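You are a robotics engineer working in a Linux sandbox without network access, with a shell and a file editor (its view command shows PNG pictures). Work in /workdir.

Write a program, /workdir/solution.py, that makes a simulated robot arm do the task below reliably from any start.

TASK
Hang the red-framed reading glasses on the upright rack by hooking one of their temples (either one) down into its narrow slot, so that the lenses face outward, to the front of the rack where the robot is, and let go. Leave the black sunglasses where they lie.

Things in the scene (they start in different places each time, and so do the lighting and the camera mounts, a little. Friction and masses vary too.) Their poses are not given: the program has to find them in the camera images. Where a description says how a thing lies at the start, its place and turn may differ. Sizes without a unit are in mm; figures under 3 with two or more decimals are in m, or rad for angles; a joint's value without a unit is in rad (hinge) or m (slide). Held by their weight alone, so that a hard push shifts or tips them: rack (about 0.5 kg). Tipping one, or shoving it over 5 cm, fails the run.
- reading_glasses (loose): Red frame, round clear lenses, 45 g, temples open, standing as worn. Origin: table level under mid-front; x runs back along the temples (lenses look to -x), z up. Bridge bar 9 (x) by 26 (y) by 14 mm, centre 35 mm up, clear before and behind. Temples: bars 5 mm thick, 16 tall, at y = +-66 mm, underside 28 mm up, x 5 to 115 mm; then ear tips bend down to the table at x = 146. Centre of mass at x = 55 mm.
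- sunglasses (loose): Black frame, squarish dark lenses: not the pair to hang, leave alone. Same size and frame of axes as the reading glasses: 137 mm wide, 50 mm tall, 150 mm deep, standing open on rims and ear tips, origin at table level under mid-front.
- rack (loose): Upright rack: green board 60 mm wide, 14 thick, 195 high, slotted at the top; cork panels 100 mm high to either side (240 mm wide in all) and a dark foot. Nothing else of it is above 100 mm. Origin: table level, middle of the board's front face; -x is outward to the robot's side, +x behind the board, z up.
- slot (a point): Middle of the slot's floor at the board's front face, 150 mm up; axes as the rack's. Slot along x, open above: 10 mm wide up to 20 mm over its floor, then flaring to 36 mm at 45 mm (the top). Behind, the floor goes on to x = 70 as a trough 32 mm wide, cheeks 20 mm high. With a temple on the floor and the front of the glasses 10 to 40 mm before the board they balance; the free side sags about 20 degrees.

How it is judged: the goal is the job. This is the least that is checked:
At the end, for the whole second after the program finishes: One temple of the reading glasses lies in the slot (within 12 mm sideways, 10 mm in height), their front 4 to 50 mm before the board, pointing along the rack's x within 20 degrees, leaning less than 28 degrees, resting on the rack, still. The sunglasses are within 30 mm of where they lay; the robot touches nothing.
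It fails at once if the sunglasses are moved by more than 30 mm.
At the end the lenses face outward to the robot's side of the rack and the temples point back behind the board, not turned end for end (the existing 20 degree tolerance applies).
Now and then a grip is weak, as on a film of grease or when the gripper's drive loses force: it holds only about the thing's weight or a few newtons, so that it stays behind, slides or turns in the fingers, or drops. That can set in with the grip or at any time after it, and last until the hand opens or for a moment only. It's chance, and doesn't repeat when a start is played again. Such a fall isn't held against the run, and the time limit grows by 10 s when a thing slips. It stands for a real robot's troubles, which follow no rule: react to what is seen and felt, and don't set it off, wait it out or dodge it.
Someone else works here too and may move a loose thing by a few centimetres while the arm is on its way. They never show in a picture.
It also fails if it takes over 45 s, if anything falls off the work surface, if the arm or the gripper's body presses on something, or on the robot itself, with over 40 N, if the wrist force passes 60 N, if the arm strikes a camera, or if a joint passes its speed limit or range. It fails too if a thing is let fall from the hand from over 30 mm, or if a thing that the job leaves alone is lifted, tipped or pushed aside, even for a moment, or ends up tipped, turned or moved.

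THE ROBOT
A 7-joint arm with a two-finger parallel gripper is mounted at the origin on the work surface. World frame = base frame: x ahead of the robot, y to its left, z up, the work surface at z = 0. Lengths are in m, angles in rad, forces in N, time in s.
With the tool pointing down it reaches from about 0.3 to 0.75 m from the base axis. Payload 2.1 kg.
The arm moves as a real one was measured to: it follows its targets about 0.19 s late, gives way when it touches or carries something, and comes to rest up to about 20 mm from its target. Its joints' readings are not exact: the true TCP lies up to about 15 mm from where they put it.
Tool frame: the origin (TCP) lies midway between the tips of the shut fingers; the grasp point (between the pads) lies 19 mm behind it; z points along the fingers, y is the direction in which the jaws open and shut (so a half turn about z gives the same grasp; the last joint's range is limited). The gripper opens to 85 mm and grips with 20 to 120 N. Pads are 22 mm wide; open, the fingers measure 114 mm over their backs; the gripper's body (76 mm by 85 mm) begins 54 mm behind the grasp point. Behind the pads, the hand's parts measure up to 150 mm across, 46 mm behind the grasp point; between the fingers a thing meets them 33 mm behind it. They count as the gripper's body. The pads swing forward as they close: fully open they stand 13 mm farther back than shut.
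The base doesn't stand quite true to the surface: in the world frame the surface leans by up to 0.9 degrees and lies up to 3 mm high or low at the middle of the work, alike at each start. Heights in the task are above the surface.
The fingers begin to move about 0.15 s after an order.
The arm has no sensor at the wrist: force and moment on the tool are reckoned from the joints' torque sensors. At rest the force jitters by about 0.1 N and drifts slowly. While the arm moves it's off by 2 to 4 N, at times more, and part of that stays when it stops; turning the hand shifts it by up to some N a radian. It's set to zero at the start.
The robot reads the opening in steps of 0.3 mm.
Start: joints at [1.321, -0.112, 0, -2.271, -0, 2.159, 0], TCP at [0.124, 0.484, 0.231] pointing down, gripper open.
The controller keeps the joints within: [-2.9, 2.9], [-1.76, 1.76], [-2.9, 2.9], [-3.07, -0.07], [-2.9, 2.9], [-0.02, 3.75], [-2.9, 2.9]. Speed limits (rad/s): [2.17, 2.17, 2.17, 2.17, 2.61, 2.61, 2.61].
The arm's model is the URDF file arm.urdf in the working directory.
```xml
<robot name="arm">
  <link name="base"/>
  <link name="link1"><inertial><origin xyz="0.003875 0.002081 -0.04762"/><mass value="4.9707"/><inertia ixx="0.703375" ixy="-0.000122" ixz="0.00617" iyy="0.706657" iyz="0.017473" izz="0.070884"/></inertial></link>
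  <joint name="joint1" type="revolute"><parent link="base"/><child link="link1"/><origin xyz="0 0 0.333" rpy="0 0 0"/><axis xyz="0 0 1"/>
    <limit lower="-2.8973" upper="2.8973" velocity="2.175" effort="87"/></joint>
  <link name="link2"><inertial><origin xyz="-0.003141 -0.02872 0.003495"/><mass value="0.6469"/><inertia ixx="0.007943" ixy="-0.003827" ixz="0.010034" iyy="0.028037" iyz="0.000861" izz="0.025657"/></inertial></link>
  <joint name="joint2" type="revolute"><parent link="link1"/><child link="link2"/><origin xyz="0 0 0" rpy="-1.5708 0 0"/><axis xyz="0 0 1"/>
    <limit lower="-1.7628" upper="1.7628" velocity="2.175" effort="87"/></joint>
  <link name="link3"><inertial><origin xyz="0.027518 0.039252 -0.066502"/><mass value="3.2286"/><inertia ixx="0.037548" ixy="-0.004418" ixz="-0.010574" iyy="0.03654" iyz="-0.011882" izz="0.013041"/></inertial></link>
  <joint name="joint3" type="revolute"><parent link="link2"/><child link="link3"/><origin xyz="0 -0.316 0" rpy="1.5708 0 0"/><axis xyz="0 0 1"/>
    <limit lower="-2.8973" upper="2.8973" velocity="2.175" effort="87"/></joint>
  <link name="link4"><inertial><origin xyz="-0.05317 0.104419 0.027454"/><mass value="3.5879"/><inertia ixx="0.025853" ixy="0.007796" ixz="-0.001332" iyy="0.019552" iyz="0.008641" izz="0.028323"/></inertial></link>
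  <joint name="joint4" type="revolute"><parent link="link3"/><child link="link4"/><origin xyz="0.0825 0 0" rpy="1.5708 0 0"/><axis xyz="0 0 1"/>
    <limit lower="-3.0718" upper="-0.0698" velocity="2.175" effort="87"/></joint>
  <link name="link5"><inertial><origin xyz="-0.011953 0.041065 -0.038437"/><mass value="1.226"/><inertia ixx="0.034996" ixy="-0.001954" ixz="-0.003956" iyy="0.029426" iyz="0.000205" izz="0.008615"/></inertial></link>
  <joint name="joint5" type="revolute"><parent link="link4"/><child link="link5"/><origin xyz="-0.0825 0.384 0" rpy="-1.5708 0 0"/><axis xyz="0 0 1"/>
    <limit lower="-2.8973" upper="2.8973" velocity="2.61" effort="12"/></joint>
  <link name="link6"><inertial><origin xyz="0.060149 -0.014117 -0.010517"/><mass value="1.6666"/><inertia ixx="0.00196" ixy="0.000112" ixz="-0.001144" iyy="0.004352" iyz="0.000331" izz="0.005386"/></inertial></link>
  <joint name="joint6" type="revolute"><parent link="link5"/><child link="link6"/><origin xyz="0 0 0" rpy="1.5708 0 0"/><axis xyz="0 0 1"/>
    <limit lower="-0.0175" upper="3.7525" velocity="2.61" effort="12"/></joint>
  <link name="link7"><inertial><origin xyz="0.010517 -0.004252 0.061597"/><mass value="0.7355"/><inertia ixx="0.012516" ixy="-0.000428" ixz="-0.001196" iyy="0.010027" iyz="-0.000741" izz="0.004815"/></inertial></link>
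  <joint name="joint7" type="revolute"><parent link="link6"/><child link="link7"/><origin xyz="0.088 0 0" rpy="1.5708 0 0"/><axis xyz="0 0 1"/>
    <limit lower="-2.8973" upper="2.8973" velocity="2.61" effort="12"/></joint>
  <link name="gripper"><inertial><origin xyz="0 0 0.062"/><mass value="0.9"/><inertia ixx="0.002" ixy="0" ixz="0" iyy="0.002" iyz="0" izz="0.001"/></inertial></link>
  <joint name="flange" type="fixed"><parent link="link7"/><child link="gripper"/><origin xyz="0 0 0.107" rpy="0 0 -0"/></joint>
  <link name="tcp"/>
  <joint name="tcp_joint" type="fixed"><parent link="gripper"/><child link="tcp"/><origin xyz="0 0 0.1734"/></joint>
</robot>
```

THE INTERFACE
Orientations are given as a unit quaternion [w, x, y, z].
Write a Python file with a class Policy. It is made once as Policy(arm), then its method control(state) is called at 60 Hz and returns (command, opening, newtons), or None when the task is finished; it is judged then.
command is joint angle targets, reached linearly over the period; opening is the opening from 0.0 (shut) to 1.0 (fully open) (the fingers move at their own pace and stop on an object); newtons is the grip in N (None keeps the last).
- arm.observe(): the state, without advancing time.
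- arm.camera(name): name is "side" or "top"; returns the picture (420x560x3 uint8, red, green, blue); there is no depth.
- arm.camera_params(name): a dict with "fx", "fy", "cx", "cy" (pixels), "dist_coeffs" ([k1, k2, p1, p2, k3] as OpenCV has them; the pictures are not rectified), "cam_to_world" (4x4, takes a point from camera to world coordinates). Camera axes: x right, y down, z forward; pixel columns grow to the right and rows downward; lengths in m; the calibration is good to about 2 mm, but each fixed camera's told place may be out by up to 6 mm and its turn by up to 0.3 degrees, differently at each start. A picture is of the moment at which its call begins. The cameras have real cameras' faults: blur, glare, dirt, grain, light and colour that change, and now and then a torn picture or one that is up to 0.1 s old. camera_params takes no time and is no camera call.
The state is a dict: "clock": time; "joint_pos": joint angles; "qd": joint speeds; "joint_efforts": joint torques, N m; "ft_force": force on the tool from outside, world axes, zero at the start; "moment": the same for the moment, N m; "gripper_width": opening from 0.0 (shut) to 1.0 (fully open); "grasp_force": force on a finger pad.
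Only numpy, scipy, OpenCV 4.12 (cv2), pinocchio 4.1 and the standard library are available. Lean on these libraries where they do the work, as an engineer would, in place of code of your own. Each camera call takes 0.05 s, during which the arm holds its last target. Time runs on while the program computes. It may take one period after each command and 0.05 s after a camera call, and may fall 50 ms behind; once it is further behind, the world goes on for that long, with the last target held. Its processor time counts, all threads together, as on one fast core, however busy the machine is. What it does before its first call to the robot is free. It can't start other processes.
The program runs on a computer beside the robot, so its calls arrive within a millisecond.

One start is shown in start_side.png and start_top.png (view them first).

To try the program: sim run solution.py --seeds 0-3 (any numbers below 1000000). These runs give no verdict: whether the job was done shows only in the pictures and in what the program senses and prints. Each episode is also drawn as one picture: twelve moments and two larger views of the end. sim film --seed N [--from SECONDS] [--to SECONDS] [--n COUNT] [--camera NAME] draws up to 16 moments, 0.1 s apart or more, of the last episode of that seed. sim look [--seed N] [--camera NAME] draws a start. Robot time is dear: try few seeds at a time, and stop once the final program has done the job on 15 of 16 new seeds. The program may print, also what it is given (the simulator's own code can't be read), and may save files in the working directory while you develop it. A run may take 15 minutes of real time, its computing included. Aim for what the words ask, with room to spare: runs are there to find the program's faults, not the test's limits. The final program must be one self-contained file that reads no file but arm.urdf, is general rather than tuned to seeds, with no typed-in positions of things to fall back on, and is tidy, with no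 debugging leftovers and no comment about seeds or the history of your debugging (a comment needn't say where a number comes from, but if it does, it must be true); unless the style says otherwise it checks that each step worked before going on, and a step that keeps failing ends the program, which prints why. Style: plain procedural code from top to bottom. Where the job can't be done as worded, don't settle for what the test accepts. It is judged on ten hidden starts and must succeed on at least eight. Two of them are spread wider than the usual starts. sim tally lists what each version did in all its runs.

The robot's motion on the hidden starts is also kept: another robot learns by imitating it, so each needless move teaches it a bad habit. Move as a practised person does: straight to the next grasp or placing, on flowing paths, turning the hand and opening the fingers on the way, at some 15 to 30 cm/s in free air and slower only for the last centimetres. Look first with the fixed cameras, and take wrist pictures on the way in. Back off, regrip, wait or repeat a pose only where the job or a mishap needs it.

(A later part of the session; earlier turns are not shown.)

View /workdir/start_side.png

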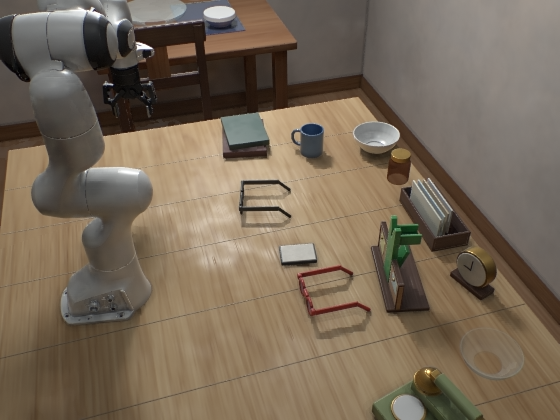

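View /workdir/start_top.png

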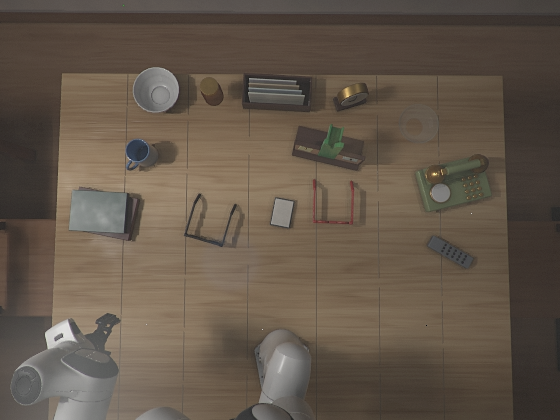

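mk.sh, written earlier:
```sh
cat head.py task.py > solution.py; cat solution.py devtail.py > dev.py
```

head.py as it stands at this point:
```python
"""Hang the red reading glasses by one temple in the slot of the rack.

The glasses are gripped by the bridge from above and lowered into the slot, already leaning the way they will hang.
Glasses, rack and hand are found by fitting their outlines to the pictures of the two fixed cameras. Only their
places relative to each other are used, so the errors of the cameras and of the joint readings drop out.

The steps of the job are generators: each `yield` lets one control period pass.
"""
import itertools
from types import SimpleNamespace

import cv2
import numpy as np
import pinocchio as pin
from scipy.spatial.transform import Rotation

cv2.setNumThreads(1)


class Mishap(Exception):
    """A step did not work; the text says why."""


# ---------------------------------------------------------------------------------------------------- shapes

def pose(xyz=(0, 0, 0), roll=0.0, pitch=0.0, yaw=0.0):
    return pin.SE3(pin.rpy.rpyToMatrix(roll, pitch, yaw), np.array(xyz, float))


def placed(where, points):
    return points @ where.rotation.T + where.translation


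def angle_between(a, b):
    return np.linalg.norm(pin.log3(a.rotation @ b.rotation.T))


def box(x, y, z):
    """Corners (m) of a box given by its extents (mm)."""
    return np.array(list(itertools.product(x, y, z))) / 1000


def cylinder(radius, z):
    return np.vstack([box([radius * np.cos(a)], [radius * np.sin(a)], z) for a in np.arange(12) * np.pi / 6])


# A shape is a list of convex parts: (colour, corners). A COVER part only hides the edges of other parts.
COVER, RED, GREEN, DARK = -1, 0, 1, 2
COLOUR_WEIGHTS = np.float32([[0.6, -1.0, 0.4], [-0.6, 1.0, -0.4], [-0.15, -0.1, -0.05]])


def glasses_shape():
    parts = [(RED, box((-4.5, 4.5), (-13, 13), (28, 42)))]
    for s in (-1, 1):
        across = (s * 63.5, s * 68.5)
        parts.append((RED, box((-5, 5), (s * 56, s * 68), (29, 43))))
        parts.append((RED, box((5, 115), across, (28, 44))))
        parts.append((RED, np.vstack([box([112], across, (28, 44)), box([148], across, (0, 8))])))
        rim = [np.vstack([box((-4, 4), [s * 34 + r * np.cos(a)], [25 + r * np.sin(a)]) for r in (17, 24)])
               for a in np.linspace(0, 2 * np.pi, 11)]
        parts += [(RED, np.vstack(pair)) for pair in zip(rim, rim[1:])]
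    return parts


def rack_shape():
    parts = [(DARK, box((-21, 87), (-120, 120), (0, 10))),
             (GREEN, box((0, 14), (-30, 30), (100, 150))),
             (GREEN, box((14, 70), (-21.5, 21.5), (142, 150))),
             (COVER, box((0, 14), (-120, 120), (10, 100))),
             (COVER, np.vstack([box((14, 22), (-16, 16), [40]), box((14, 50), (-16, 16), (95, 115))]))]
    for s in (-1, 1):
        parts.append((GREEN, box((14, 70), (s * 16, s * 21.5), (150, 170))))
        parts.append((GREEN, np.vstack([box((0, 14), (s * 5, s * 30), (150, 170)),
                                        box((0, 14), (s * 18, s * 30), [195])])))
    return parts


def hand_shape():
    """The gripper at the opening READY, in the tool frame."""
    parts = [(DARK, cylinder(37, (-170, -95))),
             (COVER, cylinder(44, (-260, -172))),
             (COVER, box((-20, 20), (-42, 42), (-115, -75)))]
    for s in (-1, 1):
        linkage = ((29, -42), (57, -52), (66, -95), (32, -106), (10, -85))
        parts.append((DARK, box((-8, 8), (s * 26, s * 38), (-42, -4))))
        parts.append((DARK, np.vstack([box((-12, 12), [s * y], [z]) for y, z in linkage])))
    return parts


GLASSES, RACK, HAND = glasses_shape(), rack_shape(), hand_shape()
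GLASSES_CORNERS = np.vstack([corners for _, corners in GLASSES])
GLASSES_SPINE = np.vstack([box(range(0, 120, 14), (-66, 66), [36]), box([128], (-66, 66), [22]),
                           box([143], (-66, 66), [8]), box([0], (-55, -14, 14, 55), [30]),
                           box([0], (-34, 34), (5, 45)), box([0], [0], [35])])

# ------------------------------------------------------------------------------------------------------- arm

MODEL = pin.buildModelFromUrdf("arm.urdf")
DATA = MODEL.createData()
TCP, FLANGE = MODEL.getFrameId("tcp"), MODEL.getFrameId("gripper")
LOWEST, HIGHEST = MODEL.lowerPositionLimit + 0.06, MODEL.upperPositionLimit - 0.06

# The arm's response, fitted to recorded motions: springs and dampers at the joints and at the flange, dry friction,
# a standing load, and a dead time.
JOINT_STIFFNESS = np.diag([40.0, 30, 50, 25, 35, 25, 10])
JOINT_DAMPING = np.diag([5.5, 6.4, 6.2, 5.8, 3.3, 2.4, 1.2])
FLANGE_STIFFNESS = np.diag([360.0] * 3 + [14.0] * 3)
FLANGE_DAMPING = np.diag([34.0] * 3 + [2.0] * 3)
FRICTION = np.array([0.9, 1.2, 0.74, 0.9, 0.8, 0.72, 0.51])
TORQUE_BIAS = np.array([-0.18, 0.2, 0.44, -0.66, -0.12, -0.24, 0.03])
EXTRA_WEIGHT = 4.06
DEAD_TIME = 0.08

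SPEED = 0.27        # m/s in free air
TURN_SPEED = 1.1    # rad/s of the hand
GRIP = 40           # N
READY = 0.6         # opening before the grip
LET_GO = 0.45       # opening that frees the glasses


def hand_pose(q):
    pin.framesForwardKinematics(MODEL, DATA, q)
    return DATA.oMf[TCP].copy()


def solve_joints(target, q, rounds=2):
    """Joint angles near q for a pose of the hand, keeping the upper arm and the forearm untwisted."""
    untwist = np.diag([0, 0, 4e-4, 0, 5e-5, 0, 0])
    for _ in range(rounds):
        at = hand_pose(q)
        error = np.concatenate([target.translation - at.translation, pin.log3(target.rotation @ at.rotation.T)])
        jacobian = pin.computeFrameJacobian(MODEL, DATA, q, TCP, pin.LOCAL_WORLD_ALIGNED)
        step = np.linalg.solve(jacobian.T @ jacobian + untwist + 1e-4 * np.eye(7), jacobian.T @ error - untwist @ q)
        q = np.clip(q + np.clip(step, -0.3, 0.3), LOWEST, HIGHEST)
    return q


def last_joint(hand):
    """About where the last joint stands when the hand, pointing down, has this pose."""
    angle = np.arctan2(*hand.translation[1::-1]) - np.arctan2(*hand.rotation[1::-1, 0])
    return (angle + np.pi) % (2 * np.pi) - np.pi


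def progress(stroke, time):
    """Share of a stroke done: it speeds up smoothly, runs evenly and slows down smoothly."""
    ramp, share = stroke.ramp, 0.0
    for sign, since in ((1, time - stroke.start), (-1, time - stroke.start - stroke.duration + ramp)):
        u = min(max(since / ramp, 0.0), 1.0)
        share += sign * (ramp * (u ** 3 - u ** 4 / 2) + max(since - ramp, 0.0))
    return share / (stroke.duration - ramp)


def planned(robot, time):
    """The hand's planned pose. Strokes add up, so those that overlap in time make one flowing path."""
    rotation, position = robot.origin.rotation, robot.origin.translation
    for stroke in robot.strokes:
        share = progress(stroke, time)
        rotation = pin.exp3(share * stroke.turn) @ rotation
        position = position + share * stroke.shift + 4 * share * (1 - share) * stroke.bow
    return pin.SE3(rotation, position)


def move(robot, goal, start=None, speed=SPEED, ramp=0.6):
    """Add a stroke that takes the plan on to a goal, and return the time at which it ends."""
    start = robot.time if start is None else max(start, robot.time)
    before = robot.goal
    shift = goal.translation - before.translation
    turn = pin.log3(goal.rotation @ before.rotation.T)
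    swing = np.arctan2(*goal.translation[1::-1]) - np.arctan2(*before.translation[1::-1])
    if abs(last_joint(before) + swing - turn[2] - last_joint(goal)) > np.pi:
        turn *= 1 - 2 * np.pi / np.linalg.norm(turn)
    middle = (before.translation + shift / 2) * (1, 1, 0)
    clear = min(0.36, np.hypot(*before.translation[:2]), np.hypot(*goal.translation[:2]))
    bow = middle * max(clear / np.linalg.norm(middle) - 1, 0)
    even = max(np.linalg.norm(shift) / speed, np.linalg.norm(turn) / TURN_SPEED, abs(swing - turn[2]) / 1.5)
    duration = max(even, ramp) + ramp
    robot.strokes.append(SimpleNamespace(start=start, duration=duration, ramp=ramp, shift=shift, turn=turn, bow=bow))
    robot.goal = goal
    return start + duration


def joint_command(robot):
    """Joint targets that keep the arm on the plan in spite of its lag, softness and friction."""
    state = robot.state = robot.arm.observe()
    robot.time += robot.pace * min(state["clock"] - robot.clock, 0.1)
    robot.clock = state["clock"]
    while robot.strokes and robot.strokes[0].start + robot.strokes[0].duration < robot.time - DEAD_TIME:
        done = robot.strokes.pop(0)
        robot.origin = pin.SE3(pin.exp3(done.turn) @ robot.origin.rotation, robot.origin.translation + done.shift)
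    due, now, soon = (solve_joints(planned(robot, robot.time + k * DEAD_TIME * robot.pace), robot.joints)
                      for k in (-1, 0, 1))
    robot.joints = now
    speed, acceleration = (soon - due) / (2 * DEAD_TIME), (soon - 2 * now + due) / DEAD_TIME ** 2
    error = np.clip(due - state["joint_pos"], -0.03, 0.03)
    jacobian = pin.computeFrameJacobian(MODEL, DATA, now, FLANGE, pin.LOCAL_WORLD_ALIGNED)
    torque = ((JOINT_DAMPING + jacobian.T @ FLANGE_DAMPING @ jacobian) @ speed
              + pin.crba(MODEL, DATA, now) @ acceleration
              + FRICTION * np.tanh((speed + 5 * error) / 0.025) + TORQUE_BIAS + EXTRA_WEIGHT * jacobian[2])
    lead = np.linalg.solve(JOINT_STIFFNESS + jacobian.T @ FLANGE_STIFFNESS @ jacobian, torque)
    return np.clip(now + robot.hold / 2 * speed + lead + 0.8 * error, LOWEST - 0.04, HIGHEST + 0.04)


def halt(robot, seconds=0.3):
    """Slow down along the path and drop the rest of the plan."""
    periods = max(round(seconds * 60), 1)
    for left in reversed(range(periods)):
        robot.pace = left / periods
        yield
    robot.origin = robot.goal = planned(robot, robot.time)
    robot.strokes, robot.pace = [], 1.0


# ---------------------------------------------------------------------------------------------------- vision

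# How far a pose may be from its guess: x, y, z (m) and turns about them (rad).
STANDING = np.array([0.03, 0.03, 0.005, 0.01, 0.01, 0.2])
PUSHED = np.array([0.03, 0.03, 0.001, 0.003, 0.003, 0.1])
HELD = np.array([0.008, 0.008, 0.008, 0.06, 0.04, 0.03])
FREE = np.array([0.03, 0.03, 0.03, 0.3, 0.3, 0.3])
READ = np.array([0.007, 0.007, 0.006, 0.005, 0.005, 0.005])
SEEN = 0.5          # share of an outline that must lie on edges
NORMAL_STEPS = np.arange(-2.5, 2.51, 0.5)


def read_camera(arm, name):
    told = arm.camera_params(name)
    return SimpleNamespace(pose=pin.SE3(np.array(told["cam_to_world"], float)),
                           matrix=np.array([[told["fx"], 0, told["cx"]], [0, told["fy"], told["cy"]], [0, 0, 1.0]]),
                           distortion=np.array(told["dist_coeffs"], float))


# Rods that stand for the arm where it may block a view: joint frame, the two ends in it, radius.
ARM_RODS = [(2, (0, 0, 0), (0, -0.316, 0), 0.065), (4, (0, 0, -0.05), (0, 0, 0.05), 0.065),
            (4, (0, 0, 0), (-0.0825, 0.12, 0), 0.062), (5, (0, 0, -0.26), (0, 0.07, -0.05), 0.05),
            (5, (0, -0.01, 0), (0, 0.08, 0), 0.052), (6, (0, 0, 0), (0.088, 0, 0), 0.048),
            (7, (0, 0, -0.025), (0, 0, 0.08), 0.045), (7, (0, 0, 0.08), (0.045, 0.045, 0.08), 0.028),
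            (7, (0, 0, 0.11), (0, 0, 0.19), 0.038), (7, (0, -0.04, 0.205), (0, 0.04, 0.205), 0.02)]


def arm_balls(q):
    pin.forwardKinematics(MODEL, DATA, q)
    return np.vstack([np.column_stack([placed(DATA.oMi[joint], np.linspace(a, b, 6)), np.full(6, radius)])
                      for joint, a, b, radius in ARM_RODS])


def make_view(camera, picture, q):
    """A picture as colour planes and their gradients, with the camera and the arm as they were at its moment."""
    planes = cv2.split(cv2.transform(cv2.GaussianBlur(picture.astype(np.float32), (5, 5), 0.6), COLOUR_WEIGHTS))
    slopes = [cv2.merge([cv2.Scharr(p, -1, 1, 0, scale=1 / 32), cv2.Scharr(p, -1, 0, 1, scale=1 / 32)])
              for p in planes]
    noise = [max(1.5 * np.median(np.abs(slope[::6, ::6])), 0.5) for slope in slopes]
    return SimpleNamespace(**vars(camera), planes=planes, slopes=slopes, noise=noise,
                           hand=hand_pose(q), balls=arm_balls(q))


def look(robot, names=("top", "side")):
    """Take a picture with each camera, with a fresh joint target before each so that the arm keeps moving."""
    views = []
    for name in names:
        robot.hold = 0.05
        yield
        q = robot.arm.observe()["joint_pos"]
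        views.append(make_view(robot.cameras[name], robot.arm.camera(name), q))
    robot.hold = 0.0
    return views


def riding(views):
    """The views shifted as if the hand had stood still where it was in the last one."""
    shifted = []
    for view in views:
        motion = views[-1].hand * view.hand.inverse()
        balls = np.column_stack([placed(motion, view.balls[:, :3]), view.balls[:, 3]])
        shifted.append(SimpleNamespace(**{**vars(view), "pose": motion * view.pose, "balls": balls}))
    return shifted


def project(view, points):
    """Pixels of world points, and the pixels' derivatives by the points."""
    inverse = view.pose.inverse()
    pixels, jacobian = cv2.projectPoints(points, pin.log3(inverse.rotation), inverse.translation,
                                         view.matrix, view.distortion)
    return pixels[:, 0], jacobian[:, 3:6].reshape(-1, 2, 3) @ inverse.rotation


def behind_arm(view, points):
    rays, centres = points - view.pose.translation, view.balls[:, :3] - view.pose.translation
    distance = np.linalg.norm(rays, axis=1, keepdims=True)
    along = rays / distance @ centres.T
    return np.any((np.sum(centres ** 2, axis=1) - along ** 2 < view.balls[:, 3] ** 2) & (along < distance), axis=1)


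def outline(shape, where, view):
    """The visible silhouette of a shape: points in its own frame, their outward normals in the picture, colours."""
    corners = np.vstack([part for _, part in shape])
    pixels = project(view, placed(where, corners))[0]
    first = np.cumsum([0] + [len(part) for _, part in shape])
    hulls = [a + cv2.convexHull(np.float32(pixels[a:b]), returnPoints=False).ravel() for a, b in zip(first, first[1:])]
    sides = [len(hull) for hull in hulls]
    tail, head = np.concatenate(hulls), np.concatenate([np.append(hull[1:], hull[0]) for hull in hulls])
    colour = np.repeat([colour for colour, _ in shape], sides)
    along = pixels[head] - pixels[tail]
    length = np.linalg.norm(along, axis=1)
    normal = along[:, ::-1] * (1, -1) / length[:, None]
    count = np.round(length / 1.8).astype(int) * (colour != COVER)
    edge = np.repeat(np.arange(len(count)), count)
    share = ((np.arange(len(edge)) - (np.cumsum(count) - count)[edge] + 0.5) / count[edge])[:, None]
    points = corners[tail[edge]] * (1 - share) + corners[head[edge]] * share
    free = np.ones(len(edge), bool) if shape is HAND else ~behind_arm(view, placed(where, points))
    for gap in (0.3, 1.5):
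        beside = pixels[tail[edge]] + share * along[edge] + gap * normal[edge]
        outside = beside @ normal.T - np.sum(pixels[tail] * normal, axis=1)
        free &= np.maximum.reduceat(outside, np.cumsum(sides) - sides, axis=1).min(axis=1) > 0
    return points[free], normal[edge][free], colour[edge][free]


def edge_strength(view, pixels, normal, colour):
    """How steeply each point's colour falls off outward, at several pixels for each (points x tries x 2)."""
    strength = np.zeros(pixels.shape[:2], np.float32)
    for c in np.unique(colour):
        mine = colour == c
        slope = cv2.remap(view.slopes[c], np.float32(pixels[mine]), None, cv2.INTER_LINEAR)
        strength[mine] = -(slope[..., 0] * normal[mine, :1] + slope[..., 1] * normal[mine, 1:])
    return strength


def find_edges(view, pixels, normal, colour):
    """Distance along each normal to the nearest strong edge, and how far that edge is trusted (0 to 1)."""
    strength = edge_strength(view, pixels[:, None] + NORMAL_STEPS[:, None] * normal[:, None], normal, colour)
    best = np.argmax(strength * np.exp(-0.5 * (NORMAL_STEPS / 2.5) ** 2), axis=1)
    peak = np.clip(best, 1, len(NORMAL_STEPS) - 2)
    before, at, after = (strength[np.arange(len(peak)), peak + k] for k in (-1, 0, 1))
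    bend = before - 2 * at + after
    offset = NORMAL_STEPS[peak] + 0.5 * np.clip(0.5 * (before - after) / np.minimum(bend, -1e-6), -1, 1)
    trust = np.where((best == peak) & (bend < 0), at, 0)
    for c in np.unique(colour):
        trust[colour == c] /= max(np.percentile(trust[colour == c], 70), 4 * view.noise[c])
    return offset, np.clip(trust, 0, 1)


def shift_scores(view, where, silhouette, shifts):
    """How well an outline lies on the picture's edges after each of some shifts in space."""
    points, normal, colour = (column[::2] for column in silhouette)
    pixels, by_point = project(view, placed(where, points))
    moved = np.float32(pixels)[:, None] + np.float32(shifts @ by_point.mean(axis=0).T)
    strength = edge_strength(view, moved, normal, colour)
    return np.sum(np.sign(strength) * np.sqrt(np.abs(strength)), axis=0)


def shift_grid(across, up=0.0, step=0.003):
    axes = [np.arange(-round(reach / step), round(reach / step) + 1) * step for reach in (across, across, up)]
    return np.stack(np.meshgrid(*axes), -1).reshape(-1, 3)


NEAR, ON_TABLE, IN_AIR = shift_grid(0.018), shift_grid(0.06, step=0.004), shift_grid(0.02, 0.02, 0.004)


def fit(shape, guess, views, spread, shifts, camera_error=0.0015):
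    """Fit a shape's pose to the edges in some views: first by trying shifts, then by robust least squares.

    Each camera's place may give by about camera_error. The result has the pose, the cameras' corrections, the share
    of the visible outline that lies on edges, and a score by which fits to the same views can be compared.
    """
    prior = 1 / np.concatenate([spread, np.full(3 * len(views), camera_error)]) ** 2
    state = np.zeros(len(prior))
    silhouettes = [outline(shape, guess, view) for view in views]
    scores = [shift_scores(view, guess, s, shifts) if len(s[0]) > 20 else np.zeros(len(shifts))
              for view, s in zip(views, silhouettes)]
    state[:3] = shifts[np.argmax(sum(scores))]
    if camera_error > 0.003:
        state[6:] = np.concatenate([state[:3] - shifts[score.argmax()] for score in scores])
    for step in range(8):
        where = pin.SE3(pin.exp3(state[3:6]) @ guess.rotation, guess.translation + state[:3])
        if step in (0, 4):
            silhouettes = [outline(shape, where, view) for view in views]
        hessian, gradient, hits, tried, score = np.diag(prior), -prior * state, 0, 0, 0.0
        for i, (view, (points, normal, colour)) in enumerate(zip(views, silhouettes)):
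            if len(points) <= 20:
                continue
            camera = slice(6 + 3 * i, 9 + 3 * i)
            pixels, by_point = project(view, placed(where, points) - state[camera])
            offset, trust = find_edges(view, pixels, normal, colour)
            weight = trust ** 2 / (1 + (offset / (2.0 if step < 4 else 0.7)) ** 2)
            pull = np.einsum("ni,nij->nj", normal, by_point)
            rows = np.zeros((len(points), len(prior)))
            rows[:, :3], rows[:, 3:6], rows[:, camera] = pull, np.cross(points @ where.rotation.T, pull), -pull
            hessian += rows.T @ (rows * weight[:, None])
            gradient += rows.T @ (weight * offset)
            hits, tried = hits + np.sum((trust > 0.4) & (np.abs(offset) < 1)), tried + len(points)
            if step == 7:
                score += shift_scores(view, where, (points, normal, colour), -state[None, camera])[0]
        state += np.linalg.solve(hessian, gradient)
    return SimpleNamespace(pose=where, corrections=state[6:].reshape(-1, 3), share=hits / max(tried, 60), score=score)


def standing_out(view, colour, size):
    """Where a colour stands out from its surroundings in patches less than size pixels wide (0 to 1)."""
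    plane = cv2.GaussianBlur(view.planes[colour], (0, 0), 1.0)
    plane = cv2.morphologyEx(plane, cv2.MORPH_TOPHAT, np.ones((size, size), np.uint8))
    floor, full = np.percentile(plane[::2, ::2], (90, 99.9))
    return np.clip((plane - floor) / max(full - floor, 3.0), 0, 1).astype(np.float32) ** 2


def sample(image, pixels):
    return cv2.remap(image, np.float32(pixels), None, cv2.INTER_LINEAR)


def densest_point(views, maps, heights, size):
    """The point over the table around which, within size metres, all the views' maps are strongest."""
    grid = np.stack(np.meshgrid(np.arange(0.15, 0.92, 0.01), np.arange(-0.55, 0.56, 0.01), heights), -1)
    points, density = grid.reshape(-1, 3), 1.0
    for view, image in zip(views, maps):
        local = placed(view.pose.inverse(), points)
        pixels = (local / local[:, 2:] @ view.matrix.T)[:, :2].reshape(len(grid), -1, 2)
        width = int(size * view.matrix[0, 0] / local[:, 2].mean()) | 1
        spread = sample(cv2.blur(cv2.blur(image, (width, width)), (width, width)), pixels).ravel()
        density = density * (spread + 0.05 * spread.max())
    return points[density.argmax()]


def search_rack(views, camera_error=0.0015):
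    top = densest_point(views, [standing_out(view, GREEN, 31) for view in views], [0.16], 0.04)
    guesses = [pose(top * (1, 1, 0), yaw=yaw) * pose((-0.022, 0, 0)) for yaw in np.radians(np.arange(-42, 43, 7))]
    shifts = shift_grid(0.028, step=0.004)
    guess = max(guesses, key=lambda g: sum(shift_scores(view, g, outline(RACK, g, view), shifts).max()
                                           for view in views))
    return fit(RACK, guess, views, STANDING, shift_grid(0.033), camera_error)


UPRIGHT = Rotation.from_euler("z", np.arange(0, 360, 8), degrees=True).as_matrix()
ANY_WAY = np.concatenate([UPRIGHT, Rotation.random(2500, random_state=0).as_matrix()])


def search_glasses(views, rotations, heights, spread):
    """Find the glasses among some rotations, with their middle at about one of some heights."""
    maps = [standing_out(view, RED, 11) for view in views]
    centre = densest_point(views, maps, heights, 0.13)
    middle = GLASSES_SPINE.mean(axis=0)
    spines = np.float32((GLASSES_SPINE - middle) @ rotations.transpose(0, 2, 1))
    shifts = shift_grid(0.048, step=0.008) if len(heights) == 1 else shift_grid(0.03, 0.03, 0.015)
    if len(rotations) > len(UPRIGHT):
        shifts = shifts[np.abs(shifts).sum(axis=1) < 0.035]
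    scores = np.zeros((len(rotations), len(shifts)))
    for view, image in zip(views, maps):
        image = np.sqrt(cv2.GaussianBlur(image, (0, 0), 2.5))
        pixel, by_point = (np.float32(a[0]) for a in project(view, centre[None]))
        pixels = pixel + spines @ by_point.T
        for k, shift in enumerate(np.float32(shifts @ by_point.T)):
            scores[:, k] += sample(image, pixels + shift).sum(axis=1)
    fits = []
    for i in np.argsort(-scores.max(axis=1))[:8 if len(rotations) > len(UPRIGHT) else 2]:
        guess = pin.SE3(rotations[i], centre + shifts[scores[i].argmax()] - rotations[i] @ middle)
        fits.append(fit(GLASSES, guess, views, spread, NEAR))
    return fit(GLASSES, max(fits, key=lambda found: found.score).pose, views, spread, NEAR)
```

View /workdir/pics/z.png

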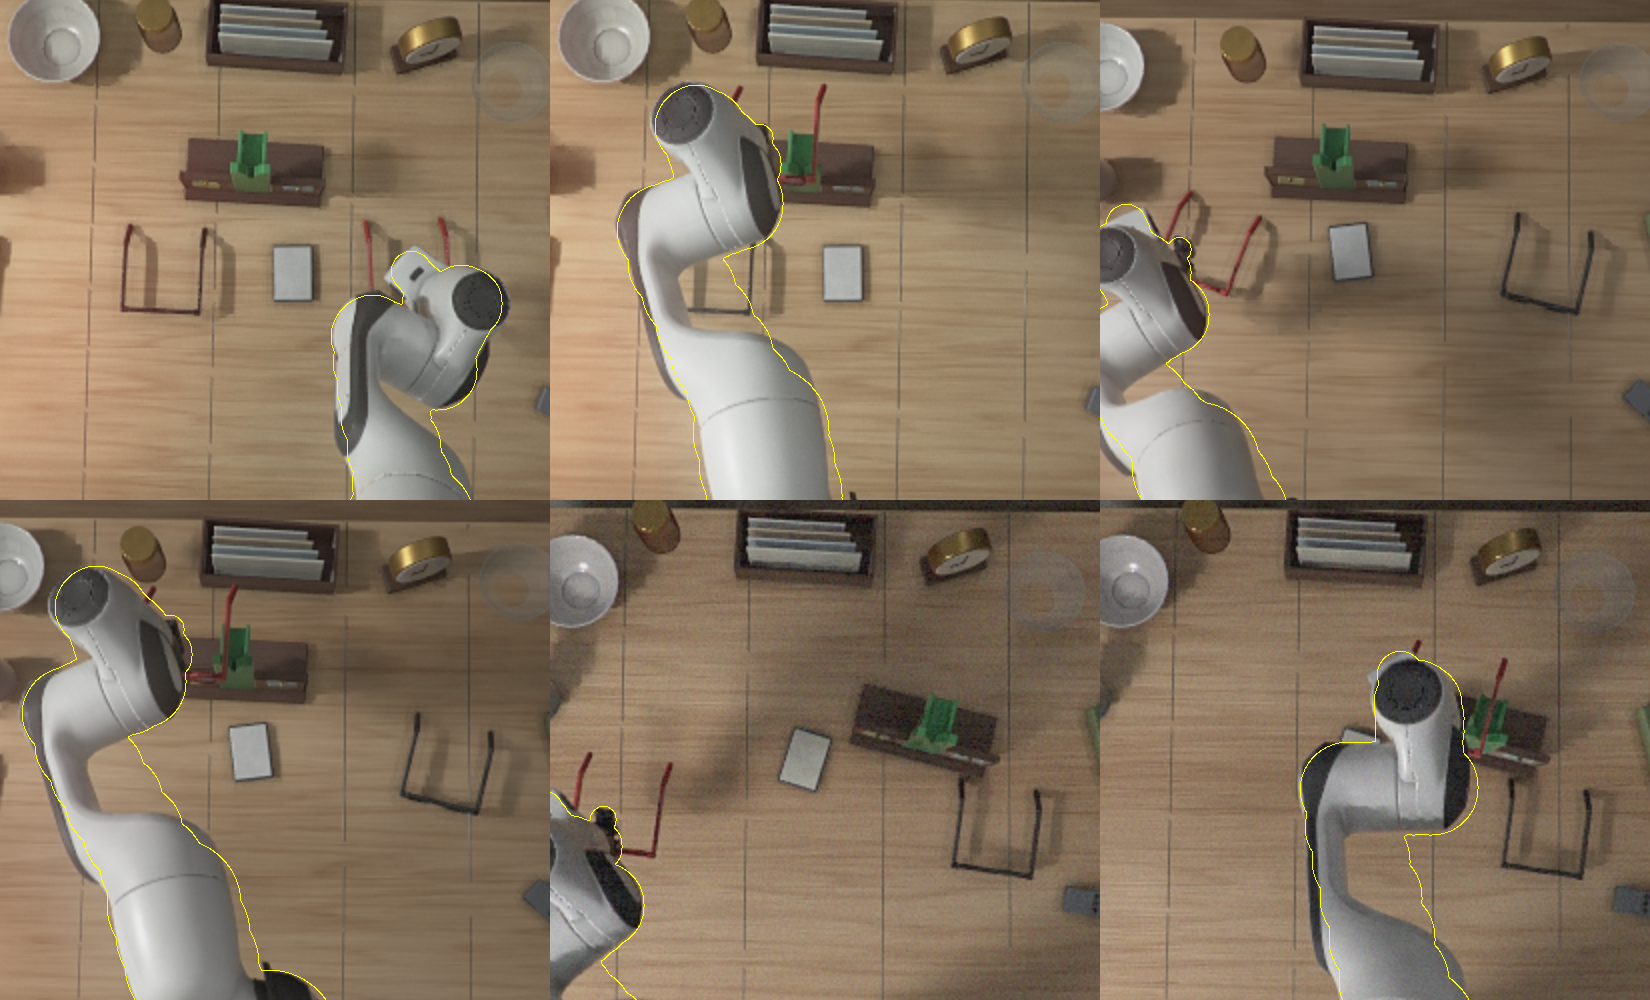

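```bash
cd /workdir; sed -i 's/(5, (0, 0, -0.26), (0, 0.07, -0.05), 0.05)/(5, (0, 0.03, -0.24), (0, 0.09, -0.05), 0.04)/' head.py; sh mk.sh; sim run dev.py --seeds 7-14 | grep -v drawn | cut -c1-200
```

```text
seed 7: ran (11.81 s, 0.11 s of it while the program computed)
  peaks (forces smoothed over 0.04 s; joint_speed as a share of its limit): {'wrist_N': 2.77, 'joint_speed': 0.43}
  printed:
     0.07 R search_rac 0.99 668.8  38.9  -0.1  -0.6  -0.4  -6.7 
     0.07 G search_gla 0.98 408.3 -121.4   1.6  -0.1   0.5 -12.3 
     2.36 G track_glas 0.98   0.0  -0.0   0.0  -0.0   0.0   0.0 
     3.31 G track_glas 0.95  -0.0   0.3   0.0  -0.0   0.0  -0.1 
     3.31 H reach      0.67  -7.3   2.4   2.0   0.1   0.2  -0.1 
     5.14 G track_held 0.90  -0.5   1.0   0.4  -0.0   0.5  -0.5 seat [-222.2 -257.6  -48.5] rpy [ 0.  2. -6.]
     5.94 G track_held 0.87   0.8   3.2  -0.3   0.5   0.3   0.3 seat [-219.8 -257.   103.8] rpy [ 1.  2. -6.]
     6.72 G track_held 0.84   0.2   3.2   0.2   0.2   0.7   0.1 seat [-185.3 -216.7  107.2] rpy [-1.  2. -5.]
     7.53 G track_held 0.85  -2.7   3.4   0.1  -0.4   0.9  -0.2 seat [-55.7 -60.7 117.2] rpy [-9.  1. -2.]
     7.53 R track_rack 0.96   0.1   0.1  -0.0  -0.0  -0.0   0.0 
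     8.24 G track_held 0.80  -4.4   2.9   0.3  -0.6   1.4   0.2 seat [-3.5  3.9 77.9] rpy [-13.   1.   0.]
     8.24 R track_rack 0.97  -0.1   0.1  -0.0  -0.0  -0.0   0.0 
     8.68 G track_held 0.89  -0.1   0.2  -0.1   0.5  -0.2   0.0 seat [-2.6  2.6 46.3] rpy [-12.   1.   0.]
     8.68 R track_rack 0.86  -0.1  -0.1   0.1  -0.0  -0.1   0.0 
     9.43 G track_held 0.75  -1.0  -1.2   0.3  -0.8  -0.4  -0.2 seat [-1.4 -0.2  0.9] rpy [-12.  -0.  -0.]
     9.43 R track_rack 0.92   0.1  -0.2   0.0  -0.0  -0.0  -0.0 
    10.44 R track_rack 0.93   0.0   0.0   0.2  -0.0   0.1  -0.1 
    10.44 G seen_hangi 0.84  -1.3   0.0  -0.2  -1.2   0.3  -0.3 seat [-1.4  1.   0.7] rpy [-22.   0.  -0.]
    The glasses hang in the slot.
    log 4062_213 end 10.5
seed 8: ran (9.69 s, 0.23 s of it while the program computed)
  peaks (forces smoothed over 0.04 s; joint_speed as a share of its limit): {'wrist_N': 2.77, 'joint_speed': 0.38}; upsets: ['rack was moved 16 mm at 6.6 s']
  printed:
     0.07 R search_rac 0.96 625.0 -84.6  -0.3  -0.4  -0.4  -9.1 
     0.07 G search_gla 0.98 380.3 315.3  -2.5  -0.4   0.2  12.9 
     1.18 G track_glas 0.98   0.0   0.0  -0.0  -0.0   0.0   0.0 
     2.12 G track_glas 0.95  -0.0   0.1   0.0   0.0   0.0   0.0 
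     2.12 H reach      0.70  -5.2  -1.8  -5.1   0.0   0.2  -0.0 
     3.94 G track_held 0.85  -3.1   0.7   0.6   0.1   0.8  -0.9 seat [-258.1  300.9  -43.2] rpy [ 0.  1. 21.]
     4.67 G track_held 0.82  -2.6   4.5   0.6   0.5   1.1  -0.4 seat [-168.   198.6  109.2] rpy [-4.  2. 14.]
     5.41 G track_held 0.81  -2.0   5.8   0.8   0.7   1.1  -0.2 seat [-51.9  64.2 118.2] rpy [-9.  2.  4.]
     5.41 R track_rack 0.95   0.0  -0.0   0.1  -0.0  -0.0  -0.0 
     6.12 G track_held 0.80  -1.4   6.4   0.2   1.2   1.0  -0.4 seat [-1.9  5.7 75.7] rpy [-11.   1.  -0.]
     6.12 R track_rack 0.95   0.1   0.1   0.0  -0.0  -0.0  -0.0 
     6.56 G track_held 0.78   0.1  -0.6  -1.6   0.3  -0.4   0.3 seat [-1.   2.5 44.1] rpy [-11.   0.   0.]
     6.56 R track_rack 0.90  -0.2   0.0   0.2  -0.1  -0.1  -0.0 
     7.31 G track_held 0.75  -0.0  -0.7   0.8  -1.1   0.3  -0.3 seat [0.1 2.2 0.9] rpy [-13.   0.  -0.]
     7.31 R track_rack 0.91   7.2   0.7  -0.1  -0.0   0.0   2.3 
     8.32 R track_rack 0.93   0.1   0.1   0.0  -0.0   0.1  -0.0 
     8.32 G seen_hangi 0.86  -8.1   1.4   0.3  -0.3   0.7   0.1 seat [-7.5  0.8  0.4] rpy [-21.   1.   0.]
    The glasses hang in the slot.
    log 4415_392 end 8.3
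seed 9: ran (12.78 s, 0.18 s of it while the program computed)
  peaks (forces smoothed over 0.04 s; joint_speed as a share of its limit): {'wrist_N': 1.75, 'joint_speed': 0.35}; upsets: ['rack was moved 22 mm at 8.6 s']
  printed:
     0.07 R search_rac 0.95 691.4  22.4  -0.0  -0.4  -0.5 -14.1 
     0.07 G search_gla 0.93 501.8 -296.3   1.0   0.0   0.1  12.7 
     3.15 G track_glas 0.93   0.1  -0.2  -0.0   0.0   0.0   0.2 
     4.10 G track_glas 0.85   0.4   0.8  -0.0   0.0   0.0  -0.3 
     4.10 H reach      0.61  -1.9   6.8   1.2   0.0   0.1   0.0 
     5.92 G track_held 0.79   1.1  -0.4   1.8   0.4   0.6   0.1 seat [ -51.1 -401.9  -50.1] rpy [ 1.  1. 27.]
     6.70 G track_held 0.81  -1.7  -1.8   2.7  -0.5   1.3   0.4 seat [ -32.7 -264.3  110.7] rpy [-4.  2. 18.]
     7.47 G track_held 0.85  -7.6  -0.8   2.3  -0.8   1.4  -0.5 seat [-16.1 -81.1 120. ] rpy [-10.   2.   5.]
     7.47 R track_rack 0.90  -0.1  -1.1   0.1  -0.0  -0.0   0.1 
     8.18 G track_held 0.83 -10.1  -1.1   3.0  -0.6   1.6  -0.4 seat [-8.9 -2.  81.2] rpy [-13.   2.  -0.]
     8.18 R track_rack 0.94   0.1   1.1   0.1  -0.0  -0.0  -0.1 
     8.62 G track_held 0.83  -1.1  -0.9   0.3  -0.4   0.3  -0.1 seat [-6.  -1.6 49.1] rpy [-13.   1.  -0.]
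     8.62 R track_rack 0.63 -18.8  -9.1  -0.4   0.0  -0.0   0.3 
     9.22 G track_held 0.86   0.4   0.0   0.5   0.1  -0.2  -0.1 seat [ 2.6  2.2 56.1] rpy [-12.  -0.  -0.]
     9.22 R track_rack 0.92  -0.0  -1.4   0.1  -0.0  -0.1  -0.3 
     9.65 G track_held 0.82   0.1  -0.5  -1.1   0.2  -0.2   0.3 seat [ 0.5  1.  45. ] rpy [-12.  -0.   1.]
     9.65 R track_rack 0.91  -0.1   0.4   0.4  -0.0  -0.0  -0.0 
    10.40 G track_held 0.79  -1.1  -0.4   1.5  -1.3   0.4  -0.4 seat [-1.4  1.   2.5] rpy [-13.   0.  -0.]
    10.40 R track_rack 0.90   0.1  -0.5   0.1   0.0   0.0  -0.0 
    11.42 R track_rack 0.90  -0.2   0.1   0.4  -0.0   0.1  -0.1 
    11.42 G seen_hangi 0.83  -1.5   1.4   0.4  -1.3   0.8  -0.7 seat [-1.9  2.1  1.5] rpy [-22.   0.  -1.]
    The glasses hang in the slot.
    log 4200_301 end 11.4
seed 10: ran (9.67 s, 0.28 s of it while the program computed)
  peaks (forces smoothed over 0.04 s; joint_speed as a share of its limit): {'wrist_N': 2.5, 'joint_speed': 0.5}
  printed:
     0.14 R search_rac 0.97 706.0  74.7   2.2  -0.3  -0.1   2.1 
     0.14 G search_gla 0.99 463.4 190.2   4.1  -0.3   0.5 -16.2 
     1.73 G track_glas 0.99   0.0  -0.1   0.0  -0.0   0.0   0.0 
     2.67 G track_glas 0.96  -0.1  -0.1  -0.1  -0.0   0.0   0.1 
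     2.67 H reach      0.82  -8.4   2.5   1.2   0.1   0.2  -0.0 
     4.51 G track_held 0.92  -1.8   1.7   0.7   0.2   1.2  -0.8 seat [-236.7   54.5  -42.3] rpy [ -0.   2. -19.]
     5.39 G track_held 0.84  -1.9   6.4  -1.4   1.1   1.0  -0.5 seat [-84.7  23.7 114.4] rpy [-7.  1. -7.]
     5.39 R track_rack 0.95   0.0   0.1  -0.0  -0.0  -0.0  -0.0 
     6.11 G track_held 0.83  -2.2   7.1  -2.2   1.6   1.2   0.0 seat [-1.2  7.2 72.5] rpy [-10.   1.   0.]
     6.11 R track_rack 0.96  -0.1   0.2   0.1  -0.0   0.0  -0.0 
     6.54 G track_held 0.82   0.2   0.8  -0.8   0.0  -0.2  -0.2 seat [-1.2  4.3 44. ] rpy [-11.   0.  -0.]
     6.54 R track_rack 0.90  -0.1  -0.0   0.1  -0.0   0.0   0.1 
     7.29 G track_held 0.74  -0.3  -1.4  -0.5  -1.2  -0.8  -0.1 seat [-1.5  0.9  1.1] rpy [-13.  -1.  -0.]
     7.29 R track_rack 0.92   0.2  -0.0   0.0   0.0   0.0   0.0 
     8.31 R track_rack 0.94   0.0   0.0   0.0  -0.0   0.0  -0.1 
     8.31 G seen_hangi 0.80  -1.6   0.4  -0.1  -0.6   0.3   0.1 seat [-1.2  1.1  0.3] rpy [-22.   0.   0.]
    The glasses hang in the slot.
    log 4464_211 end 8.3
seed 11: ran (9.04 s, 0.06 s of it while the program computed)
  peaks (forces smoothed over 0.04 s; joint_speed as a share of its limit): {'wrist_N': 2.47, 'joint_speed': 0.37}
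  printed:
     0.07 R search_rac 0.89 590.9  84.7   2.7  -0.5  -0.4   4.9 
     0.07 G search_gla 0.92 356.7 247.3   2.4  -0.7   0.3 -21.3 
     1.09 G track_glas 0.93   0.1   0.3  -0.0   0.0   0.0  -0.0 
     2.04 G track_glas 0.89  -0.3  -0.4   0.1  -0.0   0.0   0.2 
     2.04 H reach      0.79 -10.0   2.1   0.1   0.0   0.2  -0.0 
     3.86 G track_held 0.77   0.7   2.2   1.2   1.1   1.2  -1.0 seat [-225.1  112.2  -46.3] rpy [ -0.   3. -27.]
     4.76 G track_held 0.84  -0.8  10.2  -1.4   1.5   1.3  -0.5 seat [-80.4  47.1 113.5] rpy [ -6.   1. -10.]
     4.76 R track_rack 0.91   0.0  -0.2   0.0  -0.0  -0.0   0.0 
     5.47 G track_held 0.78  -2.2  12.2  -1.6   1.6   1.5  -0.2 seat [-0.3 11.6 74.1] rpy [-10.   1.  -0.]
     5.47 R track_rack 0.84  -0.0   0.2   0.1  -0.0  -0.1   0.1 
     5.91 G track_held 0.76   0.0   0.1  -1.4  -0.2  -0.8  -0.1 seat [-0.8  6.2 43.6] rpy [-11.   0.  -0.]
     5.91 R track_rack 0.87  -0.1   0.1   0.1  -0.0   0.0  -0.2 
     6.66 G track_held 0.70  -0.4  -0.6  -0.1  -1.1  -0.3  -0.6 seat [-0.9  1.   1. ] rpy [-13.  -0.  -0.]
     6.66 R track_rack 0.85   0.0  -0.1   0.2  -0.0   0.0  -0.0 
     7.67 R track_rack 0.76   0.0  -0.2   0.1  -0.0   0.0   0.1 
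     7.67 G seen_hangi 0.81  -0.8   1.3  -1.4  -1.0   0.6  -0.6 seat [-0.5  2.  -0.9] rpy [-22.   1.  -1.]
    The glasses hang in the slot.
    log 4166_227 end 7.7
seed 12: ran (11.07 s, 0.31 s of it while the program computed)
  peaks (forces smoothed over 0.04 s; joint_speed as a share of its limit): {'wrist_N': 2.14, 'joint_speed': 0.34}
  printed:
     0.07 R search_rac 0.81 620.7 -27.9  -1.0  -0.5  -0.1 -11.4 
     0.07 G search_gla 0.99 510.0 -226.9  -3.7   0.3  -0.0 -14.6 
     3.01 G track_glas 0.97   0.0   0.1  -0.0   0.0  -0.0  -0.0 
     3.96 G track_glas 0.92   1.0   0.2  -0.1   0.0  -0.0  -0.1 
     3.96 H reach      0.55  -6.8   4.5   1.0   0.1   0.1  -0.0 
     5.79 G track_held 0.87  -0.3   2.1  -0.9   0.4   1.2  -0.2 seat [ -47.1 -281.2  -56.3] rpy [ 1.  1. -3.]
     6.78 G track_held 0.88  -1.9   1.2   4.4  -1.1   1.2  -0.8 seat [-15.5 -82.1 120.7] rpy [-9.  1. -2.]
     6.78 R track_rack 0.78  -0.3  -1.4   0.0  -0.0  -0.0   0.1 
     7.51 G track_held 0.85  -3.7   1.6   5.9  -0.7   1.7  -0.8 seat [-3.7  2.1 82.3] rpy [-13.   2.  -1.]
     7.51 R track_rack 0.81   0.1  -0.2  -0.0  -0.1  -0.0   0.1 
     7.94 G track_held 0.84  -0.4  -0.5  -0.1  -0.1   0.1   0.1 seat [-2.4  1.5 49.9] rpy [-12.   1.  -0.]
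     7.94 R track_rack 0.77  -0.1  -0.2   0.0  -0.1  -0.0   0.1 
     8.69 G track_held 0.84  -0.9  -2.6   1.1  -4.5   0.8  -0.2 seat [-0.7  2.2  5.3] rpy [-16.   0.  -0.]
     8.69 R track_rack 0.80   0.1  -0.3   0.1  -0.1   0.0  -0.1 
     9.71 R track_rack 0.78  -0.0  -0.4   0.1  -0.1   0.1   0.1 
     9.71 G seen_hangi 0.85  -1.1   2.2  -0.5  -0.6   0.1  -0.2 seat [-1.8  2.4  0. ] rpy [-22.  -0.  -0.]
    The glasses hang in the slot.
    log 4291_374 end 9.7
seed 13: ran (11.02 s, 0.16 s of it while the program computed)
  peaks (forces smoothed over 0.04 s; joint_speed as a share of its limit): {'wrist_N': 2.49, 'joint_speed': 0.45}; upsets: ['rack was moved 32 mm at 3.6 s']
  printed:
     0.07 R search_rac 0.97 702.8 -89.2   0.9  -0.3  -0.1 -11.7 
     0.07 G search_gla 0.99 453.8 -181.9   2.3  -0.2   0.3 -11.1 
     2.61 G track_glas 0.98  -0.0   0.1   0.0  -0.0   0.0  -0.1 
     3.59 G track_glas 0.97   0.0   0.2   0.0   0.0  -0.0  -0.1 
     3.59 H reach      0.75  -4.5   3.9   3.9   0.1   0.2  -0.0 
     5.44 G track_held 0.87  -0.5   0.5   0.3   0.3   0.4  -0.5 seat [-200.5 -207.3  -48.7] rpy [ 0.  1. -0.]
     6.09 G track_held 0.61  -3.5  -4.1   5.8   1.3   1.1   1.0 seat [-168.7 -180.9   99.1] rpy [-1.  2.  2.]
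     6.74 G track_held 0.81  -1.6   1.6   1.2   0.1   1.4  -0.2 seat [-56.7 -58.  117.4] rpy [-9.  1. -0.]
     6.74 R track_rack 0.92 -17.0 -26.8   0.1   0.0   0.0  -0.0 
     7.46 G track_held 0.84  -2.7   1.7   0.5   0.2   1.3  -0.0 seat [-2.6  1.2 77.6] rpy [-12.   1.   0.]
     7.46 R track_rack 0.92  -0.2  -0.0   0.2  -0.0   0.0   0.0 
     7.89 G track_held 0.84  -0.5  -0.4  -0.4  -0.1   0.1  -0.0 seat [-1.6  1.  45.6] rpy [-12.   1.  -0.]
     7.89 R track_rack 0.88  -0.0   0.0   0.4  -0.0  -0.0  -0.0 
     8.64 G track_held 0.76  -0.6  -0.3   0.5  -0.7  -0.3  -0.4 seat [-1.5  1.4  1.2] rpy [-12.  -0.  -0.]
     8.64 R track_rack 0.91   0.2  -0.3   0.1  -0.0   0.0   0.1 
     9.66 R track_rack 0.92  -0.0   0.0   0.1  -0.0   0.0  -0.1 
     9.66 G seen_hangi 0.84  -1.3   0.9  -0.8  -0.9   0.3  -0.3 seat [-1.7  1.4 -0.1] rpy [-22.   0.  -0.]
    The glasses hang in the slot.
    log 4439_280 end 9.7
seed 14: ran (13.53 s, 0.17 s of it while the program computed)
  peaks (forces smoothed over 0.04 s; joint_speed as a share of its limit): {'wrist_N': 2.32, 'joint_speed': 0.43}
  printed:
     0.07 R search_rac 0.94 710.4 113.8  -4.5  -0.4  -0.0   4.4 
     0.07 G search_gla 0.94 353.7 -320.7  -0.1   0.2   0.2  16.7 
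     3.03 G track_glas 0.94   0.1   0.1   0.0  -0.0   0.0   0.0 
     3.98 G track_glas 0.91  -0.0  -0.0   0.1   0.0  -0.0   0.1 
     3.98 H reach      0.64  -3.9   4.4   2.0   0.0   0.1   0.0 
     5.82 G track_held 0.84   3.0   1.0   0.9   0.2  -0.0  -0.1 seat [-347.3 -465.2  -47.6] rpy [ 1.  0. 12.]
     6.52 G track_held 0.85   5.6   2.2   0.8   0.3  -0.4   0.2 seat [-344.6 -464.9   98. ] rpy [ 1. -0. 13.]
     7.20 G track_held 0.83   5.1   2.3   0.8   0.1  -0.3   0.1 seat [-335.5 -452.6  103.5] rpy [ 1. -0. 12.]
     7.88 G track_held 0.70   1.2   2.3   2.0   0.4   0.0   0.1 seat [-247.8 -331.1  108.6] rpy [-2.  0.  9.]
     8.57 G track_held 0.79  -2.3   1.5   2.5  -0.4   0.8  -0.1 seat [-149.1 -196.4  115.1] rpy [-7.  1.  5.]
     9.25 G track_held 0.81  -5.8   1.9   2.9  -1.0   1.6  -0.2 seat [-51.2 -60.1 120.7] rpy [-11.   2.   1.]
     9.25 R track_rack 0.91   0.1   0.2   0.0  -0.1   0.0  -0.0 
     9.97 G track_held 0.76  -7.2   1.5   2.2  -1.0   1.8   0.0 seat [-5.5  3.6 78.7] rpy [-13.   2.   0.]
     9.97 R track_rack 0.89   0.1  -0.1  -0.1  -0.0   0.0   0.0 
    10.40 G track_held 0.74  -0.5  -0.1   0.3  -0.4   0.1  -0.3 seat [-4.5  3.  48.4] rpy [-13.   1.  -0.]
    10.40 R track_rack 0.87  -0.1  -0.0  -0.0  -0.0  -0.0  -0.1 
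    11.15 G track_held 0.71   0.1  -2.0  -0.3  -1.1  -1.5  -0.2 seat [-1.7  0.3  2.1] rpy [-13.  -1.  -0.]
    11.15 R track_rack 0.84   0.1  -0.1   0.1  -0.0   0.0  -0.1 
    12.17 R track_rack 0.86  -0.0   0.1   0.0  -0.0   0.0   0.1 
    12.17 G seen_hangi 0.78  -0.9  -0.5   0.3  -1.1  -0.9  -0.1 seat [-1.8  0.7  1.7] rpy [-22.  -1.  -0.]
    The glasses hang in the slot.
    log 4407_304 end 12.2
8 run
```

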